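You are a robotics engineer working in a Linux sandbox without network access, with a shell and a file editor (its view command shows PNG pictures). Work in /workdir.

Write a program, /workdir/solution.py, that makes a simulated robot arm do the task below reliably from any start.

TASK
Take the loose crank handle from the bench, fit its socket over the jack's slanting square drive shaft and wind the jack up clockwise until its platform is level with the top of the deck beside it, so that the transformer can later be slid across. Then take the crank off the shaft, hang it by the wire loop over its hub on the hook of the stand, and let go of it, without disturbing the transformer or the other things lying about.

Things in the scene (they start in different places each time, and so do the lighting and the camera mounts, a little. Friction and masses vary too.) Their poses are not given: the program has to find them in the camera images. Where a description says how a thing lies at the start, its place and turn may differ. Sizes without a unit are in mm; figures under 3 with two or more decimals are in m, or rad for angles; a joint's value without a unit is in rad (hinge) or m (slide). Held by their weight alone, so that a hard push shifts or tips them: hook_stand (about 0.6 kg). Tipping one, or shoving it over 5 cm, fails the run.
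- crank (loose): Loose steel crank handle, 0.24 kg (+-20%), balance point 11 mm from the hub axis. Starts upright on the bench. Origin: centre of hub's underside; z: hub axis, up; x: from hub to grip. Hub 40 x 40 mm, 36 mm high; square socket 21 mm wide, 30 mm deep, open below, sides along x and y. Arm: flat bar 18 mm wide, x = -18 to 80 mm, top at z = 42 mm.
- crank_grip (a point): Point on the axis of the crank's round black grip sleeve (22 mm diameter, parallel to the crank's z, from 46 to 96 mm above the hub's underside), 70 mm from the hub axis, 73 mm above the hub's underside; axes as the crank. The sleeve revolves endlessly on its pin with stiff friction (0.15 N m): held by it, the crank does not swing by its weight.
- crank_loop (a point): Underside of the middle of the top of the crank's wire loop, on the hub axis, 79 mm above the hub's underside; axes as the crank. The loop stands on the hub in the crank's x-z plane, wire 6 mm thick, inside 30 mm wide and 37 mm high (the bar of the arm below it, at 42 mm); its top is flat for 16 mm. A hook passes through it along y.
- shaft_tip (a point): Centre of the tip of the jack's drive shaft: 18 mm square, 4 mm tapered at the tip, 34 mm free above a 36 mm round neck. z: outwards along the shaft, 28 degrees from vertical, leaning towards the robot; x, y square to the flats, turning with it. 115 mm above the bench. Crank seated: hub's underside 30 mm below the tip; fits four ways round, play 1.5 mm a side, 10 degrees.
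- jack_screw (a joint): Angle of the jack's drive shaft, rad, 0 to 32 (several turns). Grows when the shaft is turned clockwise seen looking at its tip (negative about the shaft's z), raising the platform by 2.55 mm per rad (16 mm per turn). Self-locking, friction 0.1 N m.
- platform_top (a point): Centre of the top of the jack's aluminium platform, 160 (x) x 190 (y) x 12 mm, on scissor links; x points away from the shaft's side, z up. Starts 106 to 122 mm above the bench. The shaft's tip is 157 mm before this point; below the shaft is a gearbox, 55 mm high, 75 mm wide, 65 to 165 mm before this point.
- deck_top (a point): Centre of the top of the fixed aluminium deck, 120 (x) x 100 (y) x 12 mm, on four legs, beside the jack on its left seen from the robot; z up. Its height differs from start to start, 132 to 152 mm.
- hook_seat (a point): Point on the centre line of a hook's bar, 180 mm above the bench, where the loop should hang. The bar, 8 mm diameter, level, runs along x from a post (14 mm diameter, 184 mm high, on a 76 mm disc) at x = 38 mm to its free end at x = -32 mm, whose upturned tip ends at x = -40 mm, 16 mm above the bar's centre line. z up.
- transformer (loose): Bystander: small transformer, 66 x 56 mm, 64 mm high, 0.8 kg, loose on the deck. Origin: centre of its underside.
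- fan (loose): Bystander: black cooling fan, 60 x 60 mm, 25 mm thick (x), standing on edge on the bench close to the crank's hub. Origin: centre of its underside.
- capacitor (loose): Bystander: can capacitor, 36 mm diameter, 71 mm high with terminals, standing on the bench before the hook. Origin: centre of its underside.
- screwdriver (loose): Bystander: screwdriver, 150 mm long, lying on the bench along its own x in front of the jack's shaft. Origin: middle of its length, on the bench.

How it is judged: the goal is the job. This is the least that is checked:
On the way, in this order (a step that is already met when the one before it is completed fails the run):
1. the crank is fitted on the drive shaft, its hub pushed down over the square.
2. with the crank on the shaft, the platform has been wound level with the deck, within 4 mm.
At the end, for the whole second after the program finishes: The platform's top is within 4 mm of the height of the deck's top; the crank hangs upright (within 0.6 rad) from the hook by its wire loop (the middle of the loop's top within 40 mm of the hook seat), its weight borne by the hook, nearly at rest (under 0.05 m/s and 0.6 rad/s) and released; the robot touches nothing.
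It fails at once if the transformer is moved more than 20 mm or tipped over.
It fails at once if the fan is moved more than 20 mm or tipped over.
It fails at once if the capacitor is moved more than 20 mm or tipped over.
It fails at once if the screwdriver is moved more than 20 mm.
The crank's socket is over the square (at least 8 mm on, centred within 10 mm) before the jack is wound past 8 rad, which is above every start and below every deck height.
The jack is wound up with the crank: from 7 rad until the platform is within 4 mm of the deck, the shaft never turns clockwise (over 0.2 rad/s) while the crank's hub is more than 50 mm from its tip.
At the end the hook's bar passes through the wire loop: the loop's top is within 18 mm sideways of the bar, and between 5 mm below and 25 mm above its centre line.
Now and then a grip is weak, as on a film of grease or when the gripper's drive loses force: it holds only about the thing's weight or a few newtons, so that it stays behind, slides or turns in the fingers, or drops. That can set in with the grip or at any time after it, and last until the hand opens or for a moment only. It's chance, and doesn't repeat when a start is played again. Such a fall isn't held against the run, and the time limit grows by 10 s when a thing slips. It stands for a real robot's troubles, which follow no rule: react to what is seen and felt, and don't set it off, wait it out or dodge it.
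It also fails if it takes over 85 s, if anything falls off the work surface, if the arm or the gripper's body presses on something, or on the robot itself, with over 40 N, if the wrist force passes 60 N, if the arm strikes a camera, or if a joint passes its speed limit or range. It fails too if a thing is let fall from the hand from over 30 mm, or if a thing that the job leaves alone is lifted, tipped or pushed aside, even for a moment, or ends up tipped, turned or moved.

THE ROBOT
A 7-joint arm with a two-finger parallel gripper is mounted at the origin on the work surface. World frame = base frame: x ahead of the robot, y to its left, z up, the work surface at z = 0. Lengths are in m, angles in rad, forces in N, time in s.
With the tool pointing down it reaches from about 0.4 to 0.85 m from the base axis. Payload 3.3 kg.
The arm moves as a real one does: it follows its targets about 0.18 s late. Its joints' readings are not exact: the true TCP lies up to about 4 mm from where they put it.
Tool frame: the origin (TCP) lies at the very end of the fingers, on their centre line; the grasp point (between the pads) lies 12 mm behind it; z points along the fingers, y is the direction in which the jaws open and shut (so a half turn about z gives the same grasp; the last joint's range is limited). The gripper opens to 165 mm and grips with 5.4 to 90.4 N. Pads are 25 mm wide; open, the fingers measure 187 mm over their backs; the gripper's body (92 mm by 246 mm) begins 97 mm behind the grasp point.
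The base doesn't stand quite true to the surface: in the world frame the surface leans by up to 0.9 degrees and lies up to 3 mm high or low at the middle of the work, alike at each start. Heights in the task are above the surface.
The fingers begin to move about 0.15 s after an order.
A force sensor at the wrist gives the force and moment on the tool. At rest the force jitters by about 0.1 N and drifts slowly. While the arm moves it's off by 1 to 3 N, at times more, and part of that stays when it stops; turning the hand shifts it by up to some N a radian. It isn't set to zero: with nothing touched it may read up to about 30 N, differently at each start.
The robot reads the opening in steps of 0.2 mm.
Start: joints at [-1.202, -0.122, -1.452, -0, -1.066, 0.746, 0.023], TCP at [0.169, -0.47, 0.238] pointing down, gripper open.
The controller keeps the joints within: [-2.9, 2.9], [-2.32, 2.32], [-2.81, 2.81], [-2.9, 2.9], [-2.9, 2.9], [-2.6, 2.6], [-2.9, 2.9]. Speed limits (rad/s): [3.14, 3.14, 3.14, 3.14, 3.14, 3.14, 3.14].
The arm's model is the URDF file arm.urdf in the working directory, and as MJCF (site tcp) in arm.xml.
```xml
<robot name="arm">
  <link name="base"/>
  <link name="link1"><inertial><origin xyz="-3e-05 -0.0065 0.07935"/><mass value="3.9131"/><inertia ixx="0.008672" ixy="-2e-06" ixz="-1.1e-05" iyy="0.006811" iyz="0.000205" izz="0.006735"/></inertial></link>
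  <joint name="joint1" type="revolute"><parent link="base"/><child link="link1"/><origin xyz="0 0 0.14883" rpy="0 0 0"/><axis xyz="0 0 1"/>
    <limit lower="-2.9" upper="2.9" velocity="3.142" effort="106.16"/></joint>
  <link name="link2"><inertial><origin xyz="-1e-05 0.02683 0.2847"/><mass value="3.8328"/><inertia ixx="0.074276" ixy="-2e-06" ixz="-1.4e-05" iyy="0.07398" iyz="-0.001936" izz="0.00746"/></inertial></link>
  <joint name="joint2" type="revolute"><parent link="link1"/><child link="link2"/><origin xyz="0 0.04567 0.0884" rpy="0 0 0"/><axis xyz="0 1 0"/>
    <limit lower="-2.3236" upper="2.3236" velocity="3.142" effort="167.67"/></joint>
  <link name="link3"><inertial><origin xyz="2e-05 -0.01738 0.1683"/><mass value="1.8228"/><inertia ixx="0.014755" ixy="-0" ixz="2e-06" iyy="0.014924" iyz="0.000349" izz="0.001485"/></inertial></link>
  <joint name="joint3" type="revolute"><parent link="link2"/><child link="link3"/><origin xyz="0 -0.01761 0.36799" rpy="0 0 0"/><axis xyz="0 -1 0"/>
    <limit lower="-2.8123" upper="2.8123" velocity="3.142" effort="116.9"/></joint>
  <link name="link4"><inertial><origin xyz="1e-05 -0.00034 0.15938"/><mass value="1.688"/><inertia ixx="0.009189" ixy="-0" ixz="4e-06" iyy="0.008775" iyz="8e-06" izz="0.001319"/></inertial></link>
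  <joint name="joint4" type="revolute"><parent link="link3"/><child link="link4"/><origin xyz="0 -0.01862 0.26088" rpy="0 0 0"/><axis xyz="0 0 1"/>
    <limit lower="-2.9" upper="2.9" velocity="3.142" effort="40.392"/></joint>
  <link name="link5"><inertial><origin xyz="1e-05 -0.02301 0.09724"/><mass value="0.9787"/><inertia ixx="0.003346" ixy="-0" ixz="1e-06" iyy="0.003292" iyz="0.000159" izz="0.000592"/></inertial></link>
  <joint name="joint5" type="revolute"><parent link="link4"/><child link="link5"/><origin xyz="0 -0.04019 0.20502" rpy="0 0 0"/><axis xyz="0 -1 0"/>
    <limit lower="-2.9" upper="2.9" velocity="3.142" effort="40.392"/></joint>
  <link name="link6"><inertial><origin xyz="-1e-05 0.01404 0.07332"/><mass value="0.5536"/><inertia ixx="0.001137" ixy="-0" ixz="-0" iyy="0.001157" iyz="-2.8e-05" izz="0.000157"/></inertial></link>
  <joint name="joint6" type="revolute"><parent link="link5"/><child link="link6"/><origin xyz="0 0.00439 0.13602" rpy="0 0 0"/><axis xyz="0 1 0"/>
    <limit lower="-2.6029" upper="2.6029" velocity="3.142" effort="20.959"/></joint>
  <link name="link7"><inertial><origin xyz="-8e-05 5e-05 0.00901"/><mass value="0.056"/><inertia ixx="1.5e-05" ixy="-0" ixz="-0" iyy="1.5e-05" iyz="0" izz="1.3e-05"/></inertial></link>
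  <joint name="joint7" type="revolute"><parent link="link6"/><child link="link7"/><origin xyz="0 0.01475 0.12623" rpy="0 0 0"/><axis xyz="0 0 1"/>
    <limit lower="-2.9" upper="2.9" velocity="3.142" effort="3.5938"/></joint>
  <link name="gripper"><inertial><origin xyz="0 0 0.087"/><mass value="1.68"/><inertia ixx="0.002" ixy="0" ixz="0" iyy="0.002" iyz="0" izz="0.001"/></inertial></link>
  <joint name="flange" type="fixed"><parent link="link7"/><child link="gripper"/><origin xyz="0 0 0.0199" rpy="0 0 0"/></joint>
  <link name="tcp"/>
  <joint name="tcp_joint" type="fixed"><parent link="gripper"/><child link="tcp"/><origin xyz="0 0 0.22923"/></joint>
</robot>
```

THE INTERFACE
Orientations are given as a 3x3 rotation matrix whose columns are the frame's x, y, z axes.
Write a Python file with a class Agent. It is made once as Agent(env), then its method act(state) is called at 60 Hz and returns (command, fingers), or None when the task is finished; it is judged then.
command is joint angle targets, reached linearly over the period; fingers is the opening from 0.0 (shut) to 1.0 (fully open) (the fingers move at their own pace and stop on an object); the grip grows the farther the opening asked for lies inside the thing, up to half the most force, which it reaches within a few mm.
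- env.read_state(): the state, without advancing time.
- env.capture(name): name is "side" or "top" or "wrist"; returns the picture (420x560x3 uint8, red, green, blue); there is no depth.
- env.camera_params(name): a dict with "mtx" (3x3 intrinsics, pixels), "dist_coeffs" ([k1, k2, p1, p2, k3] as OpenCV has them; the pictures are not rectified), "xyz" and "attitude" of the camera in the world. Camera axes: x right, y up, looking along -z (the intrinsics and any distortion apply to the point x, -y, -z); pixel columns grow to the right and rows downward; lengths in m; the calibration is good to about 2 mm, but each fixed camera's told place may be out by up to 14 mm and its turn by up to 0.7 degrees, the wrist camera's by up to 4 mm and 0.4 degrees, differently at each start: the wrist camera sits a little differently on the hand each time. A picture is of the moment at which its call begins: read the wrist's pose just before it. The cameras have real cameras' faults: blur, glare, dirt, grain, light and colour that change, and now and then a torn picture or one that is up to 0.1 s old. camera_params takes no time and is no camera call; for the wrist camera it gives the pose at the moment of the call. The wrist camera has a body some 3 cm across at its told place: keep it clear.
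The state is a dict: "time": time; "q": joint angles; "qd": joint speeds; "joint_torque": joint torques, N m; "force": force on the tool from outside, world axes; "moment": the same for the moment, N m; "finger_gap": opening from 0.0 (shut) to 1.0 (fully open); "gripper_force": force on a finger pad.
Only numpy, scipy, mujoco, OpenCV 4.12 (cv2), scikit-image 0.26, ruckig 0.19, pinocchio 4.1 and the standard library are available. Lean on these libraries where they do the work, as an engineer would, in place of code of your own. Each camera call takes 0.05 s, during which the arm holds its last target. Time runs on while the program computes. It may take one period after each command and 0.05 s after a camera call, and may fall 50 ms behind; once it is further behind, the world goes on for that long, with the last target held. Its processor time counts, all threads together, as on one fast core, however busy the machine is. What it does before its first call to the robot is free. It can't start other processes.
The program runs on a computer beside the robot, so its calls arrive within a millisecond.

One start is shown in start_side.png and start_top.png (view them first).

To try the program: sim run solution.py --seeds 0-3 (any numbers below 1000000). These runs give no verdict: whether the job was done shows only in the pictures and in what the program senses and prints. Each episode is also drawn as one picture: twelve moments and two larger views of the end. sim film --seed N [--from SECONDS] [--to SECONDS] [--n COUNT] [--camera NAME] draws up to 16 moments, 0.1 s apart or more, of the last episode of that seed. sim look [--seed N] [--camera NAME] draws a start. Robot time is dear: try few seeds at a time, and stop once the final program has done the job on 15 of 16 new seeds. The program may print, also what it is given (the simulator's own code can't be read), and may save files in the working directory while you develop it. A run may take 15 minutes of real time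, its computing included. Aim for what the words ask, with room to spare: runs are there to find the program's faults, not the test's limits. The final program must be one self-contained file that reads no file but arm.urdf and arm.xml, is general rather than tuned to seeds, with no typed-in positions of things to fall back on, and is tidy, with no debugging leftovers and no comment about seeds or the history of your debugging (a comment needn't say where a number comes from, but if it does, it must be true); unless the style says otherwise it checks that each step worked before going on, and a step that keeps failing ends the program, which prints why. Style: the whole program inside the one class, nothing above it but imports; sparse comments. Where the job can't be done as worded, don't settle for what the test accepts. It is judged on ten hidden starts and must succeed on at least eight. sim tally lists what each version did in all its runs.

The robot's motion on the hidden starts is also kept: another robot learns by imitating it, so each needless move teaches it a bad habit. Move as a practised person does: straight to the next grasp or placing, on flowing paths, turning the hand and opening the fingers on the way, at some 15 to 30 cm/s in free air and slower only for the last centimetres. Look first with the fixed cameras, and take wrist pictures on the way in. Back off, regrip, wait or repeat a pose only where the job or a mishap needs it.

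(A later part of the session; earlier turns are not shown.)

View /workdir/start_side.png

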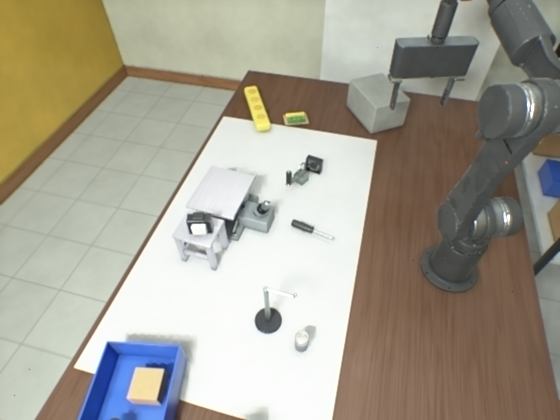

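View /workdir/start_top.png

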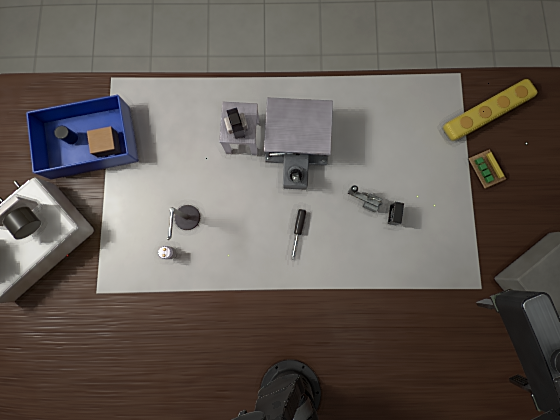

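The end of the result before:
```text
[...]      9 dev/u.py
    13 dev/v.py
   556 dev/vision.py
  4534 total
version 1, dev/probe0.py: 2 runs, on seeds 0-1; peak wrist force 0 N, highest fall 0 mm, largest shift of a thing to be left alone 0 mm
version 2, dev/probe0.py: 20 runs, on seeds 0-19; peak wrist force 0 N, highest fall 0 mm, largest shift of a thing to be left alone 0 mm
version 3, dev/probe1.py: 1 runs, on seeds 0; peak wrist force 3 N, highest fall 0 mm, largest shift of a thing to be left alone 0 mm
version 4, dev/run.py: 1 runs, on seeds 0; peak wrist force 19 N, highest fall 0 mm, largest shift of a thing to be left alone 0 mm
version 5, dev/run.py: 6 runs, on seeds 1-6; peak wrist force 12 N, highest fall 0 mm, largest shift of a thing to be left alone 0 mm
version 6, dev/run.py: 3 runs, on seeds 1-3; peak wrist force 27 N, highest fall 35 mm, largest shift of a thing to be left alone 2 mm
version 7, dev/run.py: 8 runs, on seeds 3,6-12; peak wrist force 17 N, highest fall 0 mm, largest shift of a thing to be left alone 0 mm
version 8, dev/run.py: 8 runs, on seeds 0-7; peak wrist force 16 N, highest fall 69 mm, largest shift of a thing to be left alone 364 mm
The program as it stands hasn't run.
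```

```bash
cd /workdir && cat -n solution.py | sed -n 784,975p
```

```bash
cd /workdir && cat -n solution.py | sed -n 1200,1345p; cat dev/rl.py; cat dev/t2.py; cat dev/t1.py; cat dev/u.py; nproc
```

```text
   784	            'platform': ('jack', [box(-80, 80, -95, 95, -12, 0, .3)], [0, 0, 6, 0, 0, 0]),
   785	            'legs': ('jack', [box(x - 8, x + 8, y - 8, y + 8, 0, 125) for x in (-50, 50) for y in (-40, 40)],
   786	                     [12, 4, 0, 0, 0, .3]),
   787	            'deck': ('legs', [box(-60, 60, -50, 50, -12, 0, .3)], [0, 0, 7, 0, 0, 0]),
   788	            'transformer': ('deck', [rod((0, 0, 0), (0, 0, 60), 30)], [0] * 6),
   789	            'keep_out': ('deck', [box(-48, 48, -44, 44, 0, 66)], [0] * 6),
   790	            'neck': ('jack', [rod((0, 0, -48), (0, 0, -34), 17.7), rod((0, 0, -60), (0, 0, -48), 23.5),
   791	                              rod((0, 0, -.5), (0, 0, 0), 6)], [.7, .7, .7, 0, 0, 0]),
   792	            'shaft': ('neck', [box(-9, 9, -9, 9, -34, -4)], [0] * 6),
   793	        }
   794	        joints = ''.join(f'<joint type="{kind}" axis="{axis}"/>'
   795	                         for kind in ('slide', 'hinge') for axis in ('1 0 0', '0 1 0', '0 0 1'))
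   796	
   797	        def text(v):
   798	            return ' '.join(map(str, v))
   799	
   800	        def geom(kind, a, b, r):
   801	            if kind == 'box':
   802	                return f'<geom type="box" pos="{text((a + b) / 2)}" size="{text((b - a) / 2)}"/>'
   803	            return f'<geom type="cylinder" fromto="{text(a)} {text(b)}" size="{r}"/>'
   804	
   805	        def children(parent):
   806	            return ''.join(f'<body name="{name}">{joints}{"".join(geom(*s) for s in shapes)}{children(name)}</body>'
   807	                           for name, (above, shapes, _) in bodies.items() if above == parent)
   808	
   809	        self.scene = mujoco.MjModel.from_xml_string(
   810	            '<mujoco><compiler boundmass="1" boundinertia="1"/><option><flag midphase="disable"/></option>'
   811	            f'<worldbody>{children(None)}</worldbody></mujoco>')
   812	        self.scene.body_sameframe[:] = self.scene.geom_sameframe[:] = 0
   813	        self.world = mujoco.MjData(self.scene)
   814	        self.cov = np.zeros((self.scene.nv, self.scene.nv))
   815	        self.dofs, self.geoms, self.edges, self.prior = {}, {}, {}, {}
   816	        for name, (_, shapes, spread) in bodies.items():
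   817	            first = self.scene.body(name).dofadr[0]
   818	            self.dofs[name] = slice(first, first + 6)
   819	            self.geoms[name] = np.flatnonzero(self.scene.geom_bodyid == self.scene.body(name).id).tolist()
   820	            self.place(name, np.zeros(3), np.eye(3), spread)
   821	            self.prior[name] = self.cov[self.dofs[name], self.dofs[name]].copy()
   822	            if shapes:
   823	                self.edges[name] = np.vstack([self.shape_edges(*s) for s in shapes])
   824	        self.edges['legs'] = self.edges['legs'][self.edges['legs'][:, 2] < .115]
   825	        self.edges['hand'] = np.vstack([self.line_edge(np.array(a) / 1e3, np.array(b) / 1e3, np.zeros(3))
   826	                                        for a, b in self.HAND_MARKS])
   827	        self.place('bench', [.55, 0, 0], np.eye(3))
   828	        self.place('platform', [.115, 0, .114], np.eye(3))
   829	        self.place('legs', [.115, .167, 0], np.eye(3))
   830	        self.place('deck', [0, 0, .142], np.eye(3))
   831	        self.place('neck', [-.042, 0, .115], self.turn([0, -np.radians(28), 0]))
   832	        self.place('hook', [-.038, 0, .18], np.eye(3))
   833	        self.cores = {name: np.array(self.shape_edges(*bodies[name][1][i]))
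   834	                      for name, i in (('jack', 0), ('stand', 0), ('crank', 2))}
   835	        for name in ('crank', 'held', 'palm', 'keep_out', 'stand', 'hook'):
   836	            self.show(name, False)
   837	
   838	    def line_edge(self, a, b, outward, radius=0.):
   839	        """Rows of point, tangent, outward direction and, for a rod's outline, its signed radius."""
   840	        n = int(np.clip(np.linalg.norm(b - a) / .004, 5, 14))
   841	        return [np.r_[a + (b - a) * (i + .5) / n, self.unit(b - a), outward, radius] for i in range(n)]
   842	
   843	    def shape_edges(self, kind, a, b, radius):
   844	        rows = []
   845	        if kind == 'box':
   846	            for axis, corner in itertools.product(range(3), itertools.product((0, 1), repeat=2)):
   847	                high = np.insert(corner, axis, 0)
   848	                start, along = np.where(high, b, a), np.eye(3)[axis]
   849	                rows += self.line_edge(start, start + along * (b - a), self.unit((2 * high - 1) * (1 - along)))
   850	            return rows
   851	        axis = self.unit(b - a)
   852	        rows = self.line_edge(a, b, np.zeros(3), radius) + self.line_edge(a, b, np.zeros(3), -radius)
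   853	        if radius > .005:
   854	            count = int(10 + 500 * radius)
   855	            for i, (end, sign) in itertools.product(range(count), ((a, -1), (b, 1))):
   856	                out = self.turn(axis * 2 * np.pi * i / count) @ self.unit(np.cross(axis, [0, 1, 0]))
   857	                rows.append(np.r_[end + radius * out, np.cross(axis, out), self.unit(out + sign * axis), 0])
   858	        return rows
   859	
   860	    def place(self, name, p, R, spread=None):
   861	        """Set a body's pose in its parent. Giving a spread forgets what was known of it."""
   862	        body, dofs = self.scene.body(name), self.dofs[name]
   863	        body.pos[:] = p
   864	        mujoco.mju_mat2Quat(body.quat, np.ravel(R))
   865	        if spread is not None:
   866	            self.world.qpos[dofs] = self.cov[dofs] = self.cov[:, dofs] = 0
   867	            self.loosen(name, spread)
   868	        mujoco.mj_kinematics(self.scene, self.world)
   869	
   870	    def loosen(self, name, spread):
   871	        dofs = self.dofs[name]
   872	        self.cov[dofs, dofs] += np.diag(np.r_[np.divide(spread[:3], 1e3), np.radians(spread[3:])] ** 2)
   873	
   874	    def show(self, name, shown):
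   875	        self.scene.geom_group[self.geoms[name]] = 0 if shown else 1
   876	
   877	    def pose(self, name, frame=None):
   878	        body = self.world.body(name)
   879	        p, R = body.xpos.copy(), body.xmat.reshape(3, 3).copy()
   880	        return (p, R) if frame is None else self.relative(p, R, frame)
   881	
   882	    def relative(self, p, R, frame):
   883	        origin, axes = self.pose(frame)
   884	        return axes.T @ (p - origin), axes.T @ R
   885	
   886	    def scene_arrays(self):
   887	        return self.world.qpos, self.scene.body_pos, self.scene.body_quat, self.scene.geom_group, self.scene.geom_pos
   888	
   889	    def snapshot(self):
   890	        return [array.copy() for array in self.scene_arrays()]
   891	
   892	    def restore(self, snapshot):
   893	        for array, saved in zip(self.scene_arrays(), snapshot):
   894	            array[:] = saved
   895	        mujoco.mj_kinematics(self.scene, self.world)
   896	
   897	    def set_hand(self, p, R):
   898	        self.place('arm_error', p, np.eye(3))
   899	        self.place('hand', np.zeros(3), R)
   900	
   901	    def move_hand_model(self, state):
   902	        p, R = self.fk(state['q'])
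   903	        last, last_R = self.scene.body('arm_error').pos.copy(), self.pose('hand', 'shake')[1]
   904	        # The arm's own error fades into a new one as the hand travels.
   905	        keep = np.exp(-np.linalg.norm(p - last) - .1 * np.linalg.norm(self.rotvec(R @ last_R.T)))
   906	        dofs = self.dofs['arm_error']
   907	        self.world.qpos[dofs] *= keep
   908	        self.cov[dofs] *= keep
   909	        self.cov[:, dofs] *= keep
   910	        self.cov[dofs, dofs] += (1 - keep ** 2) * self.prior['arm_error']
   911	        self.scene.geom_pos[self.geoms['hand'], 1] = np.array([1, -1]) * (state['finger_gap'] * self.FULL_GAP / 2 + .0065)
   912	        self.set_hand(p, R)
   913	        self.place('shake', np.zeros(3), np.eye(3), [0] * 6)
   914	        return p, R
   915	
   916	    # ---- vision ----
   917	
   918	    def picture(self, camera):
   919	        state, told = self.env.read_state(), self.env.camera_params(camera)
   920	        image = self.env.capture(camera)
   921	        p, R = self.move_hand_model(state)
   922	        if camera == 'wrist':
   923	            self.place(camera, R.T @ (told['xyz'] - p), R.T @ told['attitude'])
   924	        else:
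   925	            self.place(camera, told['xyz'], told['attitude'])
   926	        # The picture may be a little old, so the hand's place along its way is less sure.
   927	        velocity = self.jacobian() @ state['qd'] * (camera == 'wrist')
   928	        self.cov[self.dofs['shake'], self.dofs['shake']] = self.prior['shake'] + .03 ** 2 * np.outer(velocity, velocity)
   929	        K = told['mtx']
   930	        if camera not in self.rectify:
   931	            self.rectify[camera] = cv2.initUndistortRectifyMap(K, told['dist_coeffs'], None, K, (560, 420), cv2.CV_16SC2)
   932	        grey = cv2.remap(cv2.cvtColor(image, cv2.COLOR_RGB2GRAY).astype(np.float32), *self.rectify[camera],
   933	                         cv2.INTER_LINEAR, borderMode=cv2.BORDER_REPLICATE)
   934	        grey = cv2.GaussianBlur(grey, (0, 0), .7)
   935	        gx, gy = cv2.Sobel(grey, -1, 1, 0, scale=.125), cv2.Sobel(grey, -1, 0, 1, scale=.125)
   936	        power = gx * gx + gy * gy
   937	        floor = 6 * float(np.median(power[::5, ::5])) + (.018 * cv2.blur(grey, (41, 41))) ** 2 + .01
   938	        soft = 1 / (power + floor)
   939	        if camera == 'wrist' and self.blind is not None:
   940	            soft[self.hidden(*np.ogrid[:420, :560][::-1])] = 0
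   941	        lines = cv2.merge([(gx * gx - gy * gy) * soft, 2 * gx * gy * soft])
   942	        gradient = cv2.merge([gx, gy])
   943	        return SimpleNamespace(camera=camera, focal=np.diag(K)[:2] * [1, -1], centre=K[:2, 2], floor=floor,
   944	                               velocity=velocity,
   945	                               gradient=gradient, slope=gradient * np.sqrt(soft)[..., None], lines=lines,
   946	                               blurred=cv2.GaussianBlur(lines, (0, 0), 1.8))
   947	
   948	    def hidden(self, u, v):
   949	        """Wrist pixels that the bracket or the gripper's body covers."""
   950	        left, top = self.blind
   951	        return (v > top + 98) | (v > top - 5) & (u > left - 8) & (u < left + 124)
   952	
   953	    def project(self, view, points):
   954	        eye, R = self.pose(view.camera)
   955	        local = (points - eye) @ R
   956	        return view.centre + view.focal * local[..., :2] / np.maximum(-local[..., 2:], 1e-3)
   957	
   958	    @staticmethod
   959	    def sample(image, pixels):
   960	        return cv2.remap(image, pixels.astype(np.float32), None, cv2.INTER_LINEAR)
   961	
   962	    @staticmethod
   963	    def doubled(normal):
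   964	        """An edge direction as its double angle, so that light-to-dark and dark-to-light count alike."""
   965	        x, y = normal[..., 0], normal[..., 1]
   966	        return np.stack([x * x - y * y, 2 * x * y], -1).astype(np.float32)
   967	
   968	    def cast(self, eye, points):
   969	        """How far before each point the line of sight meets a body; -inf where it meets none."""
   970	        n = len(points)
   971	        hit, distance = np.zeros(n, np.int32), np.zeros(n)
   972	        mujoco.mj_multiRay(self.scene, self.world, eye, self.unit(points - eye).ravel(),
   973	                           np.array([1, 0, 0, 0, 0, 0], np.uint8), True, -1, hit, distance, None, n, 10.)
   974	        return np.where(hit < 0, -np.inf, np.linalg.norm(points - eye, axis=1) - distance)
   975
```

```text
  1200	        self.show('hook', True)
  1201	        attitudes = self.yaws(-180, 180, 4)
  1202	        bar = np.hstack(self.posed(self.edges['hook'], *self.pose('hook', 'stand')))
  1203	        scores = sum(self.likeness(view, bar, self.pose('stand')[0], self.pose('bench')[1] @ attitudes, 0) for view in views)
  1204	        self.place('stand', self.scene.body('stand').pos, attitudes[np.argmax(scores + .15 * attitudes[:, 0, 0])])
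  1205	        self.loosen('stand', [1, 1, 0, 0, 0, 5])
  1206	        self.loosen('platform', [0, 0, 3, 0, 0, 0])
  1207	        return None
  1208	
  1209	    def find_on_bench(self, views, rests, spread):
  1210	        self.show('crank', True)
  1211	        candidates = []
  1212	        for rest in rests:
  1213	            height = -(self.edges['crank'][:, :3] @ rest[2]).min()
  1214	            attitudes = self.yaws(-180, 180, 7.5) @ rest
  1215	            places = self.sweep(views, self.cores['crank'], height, attitudes[:1] if rest[2, 2] > .99 else attitudes[::3], 3)
  1216	            places = self.free_places(places, {'platform': .12, 'deck': .07, 'jack': .05, 'stand': .04})
  1217	            candidates += [(p, attitudes) for p in places[:10 if len(rests) == 1 else 6]]
  1218	        share = yield from self.find(views, ['crank'], candidates, spread, 1 if len(views) > 1 else 4)
  1219	        self.loosen('crank', [2, 2, 0, 0, 0, 2])
  1220	        return share > .42
  1221	
  1222	    def find_on_shaft(self):
  1223	        for _ in range(2):
  1224	            view = self.picture('wrist')
  1225	            yield from self.fit(view, self.JACK)
  1226	            tip, axes = self.pose('neck', 'bench')
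  1227	            attitudes = axes @ self.yaws(0, 360, 3)
  1228	            rows = self.edges_of(['crank'], 200) - np.r_[self.HUB, np.zeros(7)]
  1229	            hubs = [tip - depth * axes[:, 2] for depth in (.03, .022, .014)]
  1230	            origin, bench = self.pose('bench')
  1231	            scores = np.array([self.likeness(view, rows, origin + bench @ hub, bench @ attitudes, 3) for hub in hubs])
  1232	            i, k = np.unravel_index(scores.argmax(), scores.shape)
  1233	            self.place('crank', hubs[i] - attitudes[k] @ self.HUB, attitudes[k], [3, 3, 4, 3, 3, 3])
  1234	            if (yield from self.fit(view, ['crank'], .45)) >= .45:
  1235	                p, R = self.pose('crank', 'neck')
  1236	                self.angle += self.wrap(self.yaw_of(R) - self.angle)
  1237	                self.turn_shaft(np.clip(self.square, self.angle - self.PLAY, self.angle + self.PLAY) - self.square)
  1238	                # The crank sags within its play; gripping sets it square again.
  1239	                R = axes @ self.yawed(self.angle)
  1240	                self.place('crank', tip + axes[:, 2] * (p[2] + self.HUB[2]) - R @ self.HUB, R, [1, 1, 2, 0, 0, 2])
  1241	                self.on_shaft = True
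  1242	                return True
  1243	        return False
  1244	
  1245	    # ---- heights: platform and deck are fitted to all their pictures at once ----
  1246	
  1247	    def remember(self, view):
  1248	        view.scene, view.pose = self.snapshot(), np.zeros(6)
  1249	        view.body = 'shake' if view.camera == 'wrist' else view.camera
  1250	        self.records.append(view)
  1251	
  1252	    def recall(self, view, shared, values):
  1253	        self.restore(view.scene)
  1254	        self.world.qpos[shared] = values
  1255	        self.world.qpos[self.dofs[view.body]] += view.pose
  1256	        mujoco.mj_kinematics(self.scene, self.world)
  1257	
  1258	    def refit_heights(self):
  1259	        platform, legs, deck = (self.dofs[name].start for name in ('platform', 'legs', 'deck'))
  1260	        shared = [platform + 2, legs, legs + 1, deck + 2, legs + 5]
  1261	        values, size = self.world.qpos[shared].copy(), 6 * len(self.records) + 6
  1262	        grid = np.stack(np.meshgrid(*(np.arange(-n, n + 1) * .0015 for n in (6, 4, 8))), -1).reshape(-1, 3)
  1263	        votes = np.zeros(len(grid))
  1264	        for view in self.records:
  1265	            present = self.snapshot()
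  1266	            self.recall(view, shared, values)
  1267	            view.rows = self.visible(view, self.JACK + self.DECK)
  1268	            rows = {name: view.rows[name][::2] for name in self.DECK}
  1269	            if sum(map(len, rows.values())):
  1270	                e = self.edge_points(view, rows)
  1271	                pixels = e.pixel + np.einsum('nkj,gj->gnk', self.pixel_jacobian(view, rows, e.point)[..., shared[1:4]], grid)
  1272	                votes += self.sample(view.lines, pixels).reshape(len(grid), -1) @ self.doubled(e.normal).ravel()
  1273	            self.restore(present)
  1274	            yield
  1275	        values[1:4] += grid[votes.argmax()]
  1276	        spread = np.r_[.01, .03, .01, .01, .005, .01, np.tile([.002] * 3 + [.003] * 3, len(self.records))]
  1277	        for reach in (2.5, 1.8, 1.3, 1.2):
  1278	            H = np.diag(spread ** -2)
  1279	            g = -H @ np.r_[values, self.readout - self.READOUT, np.ravel([view.pose for view in self.records])]
  1280	            for k, view in enumerate(self.records):
  1281	                present = self.snapshot()
  1282	                self.recall(view, shared, values)
  1283	                e = self.edge_points(view, view.rows)
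  1284	                J = np.einsum('nk,nkj->nj', e.normal, self.pixel_jacobian(view, view.rows, e.point))
  1285	                offset, trust = self.match(view, e, reach, True)
  1286	                A = np.zeros((len(J), size))
  1287	                A[:, :5], A[:, 6 * k + 6:6 * k + 12] = J[:, shared], J[:, self.dofs[view.body]]
  1288	                A[:, 5] = np.sum(e.normal * (self.project(view, e.point + 1e-3 * e.flow) - e.pixel), 1) * 1e3
  1289	                weighted = A.T * self.weights(offset, trust, reach)
  1290	                H += weighted @ A
  1291	                g += weighted @ offset
  1292	                self.restore(present)
  1293	                if k % 3 == 2:
  1294	                    yield
  1295	            step = np.linalg.solve(H, g)
  1296	            values += step[:5]
  1297	            self.readout += step[5]
  1298	            for view, change in zip(self.records, step[6:].reshape(-1, 6)):
  1299	                view.pose += change
  1300	        self.world.qpos[shared] = values
  1301	        self.cov[shared] = self.cov[:, shared] = 0
  1302	        mujoco.mj_kinematics(self.scene, self.world)
  1303	
  1304	    def height_surprise(self):
  1305	        """How far the side camera sees the platform from its reckoned height, if that is plainly wrong."""
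  1306	        view, (p, R) = self.picture('side'), self.pose('platform')
  1307	        offsets = np.arange(-.046, .011, .002)
  1308	        scores = self.likeness(view, self.visible(view, ['platform'])['platform'], p + offsets[:, None] * R[:, 2],
  1309	                               np.tile(R, (len(offsets), 1, 1)), 0)
  1310	        plain = scores.max() > .3 and scores[np.abs(offsets) < .005].max() < .5 * scores.max()
  1311	        return offsets[scores.argmax()] if plain else 0.
  1312	
  1313	    # ---- geometry ----
  1314	
  1315	    @staticmethod
  1316	    def turn(vector):
  1317	        return cv2.Rodrigues(np.asarray(vector, float))[0]
  1318	
  1319	    @staticmethod
  1320	    def rotvec(R):
  1321	        return Rotation.from_matrix(R).as_rotvec()
  1322	
  1323	    @staticmethod
  1324	    def unit(v):
  1325	        return v / (np.linalg.norm(v, axis=-1, keepdims=True) + 1e-12)
  1326	
  1327	    @staticmethod
  1328	    def wrap(angle, period=2 * np.pi):
  1329	        return (angle + period / 2) % period - period / 2
  1330	
  1331	    def yawed(self, angle):
  1332	        return self.turn([0, 0, angle])
  1333	
  1334	    def yaws(self, start, stop, step):
  1335	        return np.array([self.yawed(a) for a in np.radians(np.arange(start, stop, step))])
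  1336	
  1337	    @staticmethod
  1338	    def yaw_of(R):
  1339	        return np.arctan2(R[1, 0], R[0, 0])
  1340	
  1341	    def beyond(self, v, dead):
  1342	        return self.unit(v) * max(0, np.linalg.norm(v) - dead)
from an import *
import old2
from multiprocessing import Pool
TRUE={1:1.4,2:-1.2,3:-1.1,6:-4.6,7:.1,8:-.3,9:-.1,10:1.1,11:-.1,12:-3.4}
def L2(s): return pickle.load(open(f'/workdir/dev/log2/s{s}.pkl','rb'))
OLD=old2.Agent(None)
def get(S,name,what,a):
    o=OLD if len(S[0])==OLD.scene.nv else a
    return {'q':S[0][o.dofs[name]],'p':S[1][o.scene.body(name).id],'r':S[2][o.scene.body(name).id]}[what]
def replay(s,cls=Agent,seatviews=False,loader=L2,truth=TRUE):
    """re-run the whole perception chain on the logged pictures"""
    l=loader(s); a=cls(Env()); P=l['pics']
    a.blind=np.array([167,194]); a.lens=pic(a,*P[0]); a.blind=None; a.env.set(*P[0][1:]); a.lens=a.picture('wrist'); run(a.fit(a.lens,['hand'],.45))
    p,R=a.pose('hand'); a.blind=a.project(a.lens,p+R@a.HAND_MARKS[0][0]/1e3).astype(int)
    k=1 if P[1][0]=='side' else 2
    views=[pic(a,*P[i]) for i in(k,k+1)]
    for v in views: v.i=0
    run(a.find_fixtures(views)); run(a.find_on_bench(views,[np.eye(3)],[4,4,.5,.3,.3,4])); a.hist=[a.pose('deck','platform')[0][2]*1e3]; h0=a.scene.body('platform').pos[2]
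    for f in l['fits']:
        if P[f['pic']][0]!='wrist' or f['phase'] not in('pick_up/grasp','seat','wind') or f['names'][0] not in('crank','jack'): continue
        v=pic(a,*P[f['pic']]); v.i=f['pic']
        if f['names'][0]=='jack':
            S=f['before'][0]; a.show('crank',0); a.show('held',1); a.scene.body('held').pos[:]=get(S,'held','p',a); a.scene.body('held').quat[:]=get(S,'held','r',a); a.world.qpos[a.dofs['held']]=get(S,'held','q',a)
            a.scene.body('platform').pos[:]=get(S,'platform','p',a); mujoco.mj_kinematics(a.scene,a.world)
        sh=run(a.fit(v,f['names']))
        if f['names'][0]=='jack' and sh>.35 and (f['phase']=='wind' or seatviews and a.in_view(['legs'])>.2):
            a.remember(v)
            if f['phase']=='wind':
                run(a.refit_heights()); a.hist.append(1e3*(a.shortfall()+a.scene.body('platform').pos[2]-h0))
    a.scene.body('platform').pos[:]=get(l['final'],'platform','p',a); mujoco.mj_kinematics(a.scene,a.world)
    a.err=a.shortfall()*1e3-truth[s]; a.hist=np.array(a.hist)-a.hist[-1]+a.err
    return a
def show(a,out):
    T=[]; sh=[a.dofs['platform'].start+2,a.dofs['legs'].start,a.dofs['legs'].start+1,a.dofs['deck'].start+2,a.dofs['legs'].start+5]; val=a.world.qpos[sh].copy()
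    for v in a.records:
        a.recall(v,sh,val); k=3 if v.camera=='wrist' else 7; im=draw(a,v,a.JACK+a.DECK,k)
        c=a.project(v,a.pose('deck')[0]*.55+.45*a.pose('platform')[0]-[.03,0,0.04])*k; T.append(cv2.getRectSubPix(im,(660,560),tuple(np.maximum(c,(330,280)))))
    cv2.imwrite(out,grid(T,3))
from t1 import *
log,pics,fixed=pickle.load(open('/workdir/dev/p1_33388.pkl','rb'))
a=Agent(Env()); st=pics[0][0]
w=pic(a,'wrist',*pics[0]); run(a.fit(w,['hand']))
views=[pic(a,n,st,*fixed[n]) for n in('side','top')]; first(a,views)
T={}
for i,P in enumerate(pics[1:],1):
    t=time.process_time(); v=pic(a,'wrist',*P)
    q=[run(a.fit(v,g)) for g in(['jack','platform','neck'],['deck'],['crank'],['stand','hook'])]; t=time.process_time()-t
    att=yaws(a,0,90,2); p,R=a.pose('neck'); sc=a.likeness(v,a.edges['shaft'],p,R@att,1)
    print(i,np.round(q,2),'%.3f'%t,'spin',2*sc.argmax(),round(float(sc.max()),2),round(float(np.median(sc)),2),*[(a.pose(n,f)[0]*1e3).round(1) for n,f in(('deck','jack'),('platform','jack'),('crank',None),('neck',None))],(a.world.qpos[a.dofs['bench']][2:5]*1e3).round(1),(a.world.qpos[a.dofs['arm_error']]*1e3).round(1))
    a.place('shaft',[0,0,0],att[sc.argmax()])
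    T[i]=draw(a,v,['jack','platform','neck','deck','crank','stand','hook','shaft'],8)
def z(i,u,v,h=55): return cv2.resize(cv2.getRectSubPix(T[i],(16*h,16*h),(8*u,8*v)),(640,640),interpolation=cv2.INTER_AREA)
cv2.imwrite('/workdir/dev/a.png',grid([z(4,60,60,60),z(8,260,130,90),z(9,258,155,45),z(10,258,135),z(7,420,165,65),z(8,465,265,60),z(8,130,100,100),z(11,160,100,100),z(12,268,140,70)],3))
import sys,time; sys.path.insert(0,'/workdir/dev')
from u import *
src=open('/workdir/dev/head.py').read()+'''
    STROKE=.165
    HUB=np.array([-.07,0,-.073])
    PIXEL_NOISE=1.2
    BRACKET=np.array([-.0637,.0113,-.139])
    HAND_MARKS=[((-63.7,11.3,-139),(-63.7,-13.5,-139)),((-63.7,11.3,-139),(-58,11.6,-140.4)),((-63.7,-13.5,-139),(-58,-13.5,-140.4))]+[((x,y,z),(12.5,y,-3.5)) for y in (82.5,-82.5) for x,z in ((-12.5,-3.5),(12.5,-45))]
    def __init__(self,env):
        self.env=env; self.arm=mujoco.MjModel.from_xml_path('/workdir/arm.xml'); self.joints=mujoco.MjData(self.arm)
        self.rectify={}; self.random=np.random.default_rng(0); self.build_scene()
    def fk(self,q):
        self.joints.qpos[:]=q; mujoco.mj_kinematics(self.arm,self.joints)
        return self.joints.site_xpos[0].copy(), self.joints.site_xmat[0].reshape(3,3).copy()
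    def jacobian(self):
        J=np.zeros((6,7)); mujoco.mj_comPos(self.arm,self.joints); mujoco.mj_jacSite(self.arm,self.joints,J[:3],J[3:],0); return J
'''+open('/workdir/dev/vision.py').read()
exec(src)
cv2.setNumThreads(1)
class Env:
    def set(s,st,c,im): s.st,s.c,s.im=st,c,im
    def read_state(s): return s.st
    def camera_params(s,n): return s.c
    def capture(s,n): return s.im
def run(g):
    try:
        while True: next(g)
    except StopIteration as e: return e.value
def pic(a,n,st,c,im):
    a.env.set(st,c,im); v=a.picture(n); v.im=cv2.undistort(im,c['mtx'],c['dist_coeffs']); return v
def draw(a,v,names,k=3,box=None):
    im=cv2.resize(v.im,None,fx=k,fy=k,interpolation=cv2.INTER_CUBIC)
    rows=a.visible(v,names)
    if sum(map(len,rows.values())):
        e=a.edge_points(v,rows)
        for p,n in zip(e.pixel,e.normal):
            t=np.array([n[1],-n[0]])*.8; f=lambda x:tuple(int(i) for i in ((x+.5)*k-.5)*16)
            cv2.line(im,f(p-t),f(p+t),(255,0,0),1,cv2.LINE_AA,4)
    if box: im=im[box[1]*k:box[3]*k,box[0]*k:box[2]*k]
    return im
JACK=['jack','platform','deck','neck']
def rep(a,name,q,t):
    p,R=a.pose(name); print(f'  {name} {q:.2f}',a.dbg,(p*1e3).round(),round(np.degrees(np.arctan2(R[1,0],R[0,0]))),f'{time.process_time()-t:.2f}')
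def yaws(a,lo,hi,st): return np.array([a.yawed(y) for y in np.radians(np.arange(lo,hi,st))])
def first(a,views):
    t=time.process_time(); a.show('stand',0);a.show('hook',0)
    pl=a.sweep(views,a.cores['jack'],0,yaws(a,-15,16,15),5)[:5]
    rep(a,'jack',run(a.find(views,['jack','platform','neck'],pl,yaws(a,-40,41,2.5),[10,10,0,0,0,3],3)),t)
    q=[run(a.fit(v,['deck'],.2)) for v in views[::-1]]
    print('    deck',np.round(q,2),(a.pose('deck','jack')[0]*1e3).round(1),(a.pose('platform','jack')[0]*1e3).round(1))
    av=[(a.pose('platform','bench')[0],.14),(a.pose('deck','bench')[0],.09),(a.pose('jack','bench')[0],.08)]
    ok=lambda P:[p for p in P[:60] if all(np.linalg.norm((p-c)[:2])>r for c,r in av)]
    t=time.process_time(); a.show('stand',1);a.show('hook',1)
    pl=ok(a.sweep(views,a.cores['stand'],0,yaws(a,0,1,15),3))[:4]
    q=run(a.find(views,['stand'],pl,yaws(a,0,1,15),[5,5,0,0,0,0],2))
    att=yaws(a,-180,180,4); rows=a.edges_of(['stand','hook'],999)[len(a.edges['stand']):]
    sc=sum(a.likeness(v,rows,a.pose('stand')[0],a.pose('bench')[1]@att,0) for v in views)
    k=sc.argmax(); a.place('stand',a.scene.body('stand').pos,att[k]); 
    rep(a,'stand',q,t); print('    hook',np.round([sc[k],np.roll(sc,-k)[4:-4].max()],2))
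    av.append((a.pose('stand','bench')[0],.06))
    t=time.process_time(); a.show('crank',True)
    pl=ok(a.sweep(views,a.cores['crank'],.073,yaws(a,0,1,15),3))[:10]
    rep(a,'crank',run(a.find(views,['crank'],pl,yaws(a,-180,180,7.5),[4,4,0,0,0,4],1)),t)
if __name__=='__main__':
    A=[];B=[]
    for s in range(20):
        o=load(s); a=Agent(Env()); print(s,end='')
        w=pic(a,'wrist',o['st'],o['wrist'][0],o['wrist'][1][0]); print(' hand %.2f'%run(a.fit(w,['hand'])),(a.world.qpos[a.dofs['wrist']]*1e3).round(1))
        views=[pic(a,n,o['st'],o[n][0],o[n][1][0]) for n in ('side','top')]
        first(a,views)
        A.append(draw(a,views[1],JACK+['crank','stand','hook'],2,(130,50,470,290))); B.append(draw(a,views[0],JACK+['crank','stand','hook'],2,(140,110,390,360)))
    cv2.imwrite('/workdir/dev/a.png',grid(A[8:],3));cv2.imwrite('/workdir/dev/b.png',grid(B[8:],4))
import pickle,cv2,numpy as np
def load(s): return pickle.load(open(f'/workdir/dev/d0/s{s}.pkl','rb'))
def back(c,uv,z):
    n=cv2.undistortPoints(np.array([[uv]],float),c['mtx'],c['dist_coeffs'])[0,0]
    d=c['attitude']@np.array([n[0],-n[1],-1]); return c['xyz']+d*(z-c['xyz'][2])/d[2]
def grid(L,n):
    L=list(L)
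    while len(L)%n: L.append(np.zeros_like(L[0]))
    return np.vstack([np.hstack(L[i:i+n]) for i in range(0,len(L),n)])[...,::-1]
4
```

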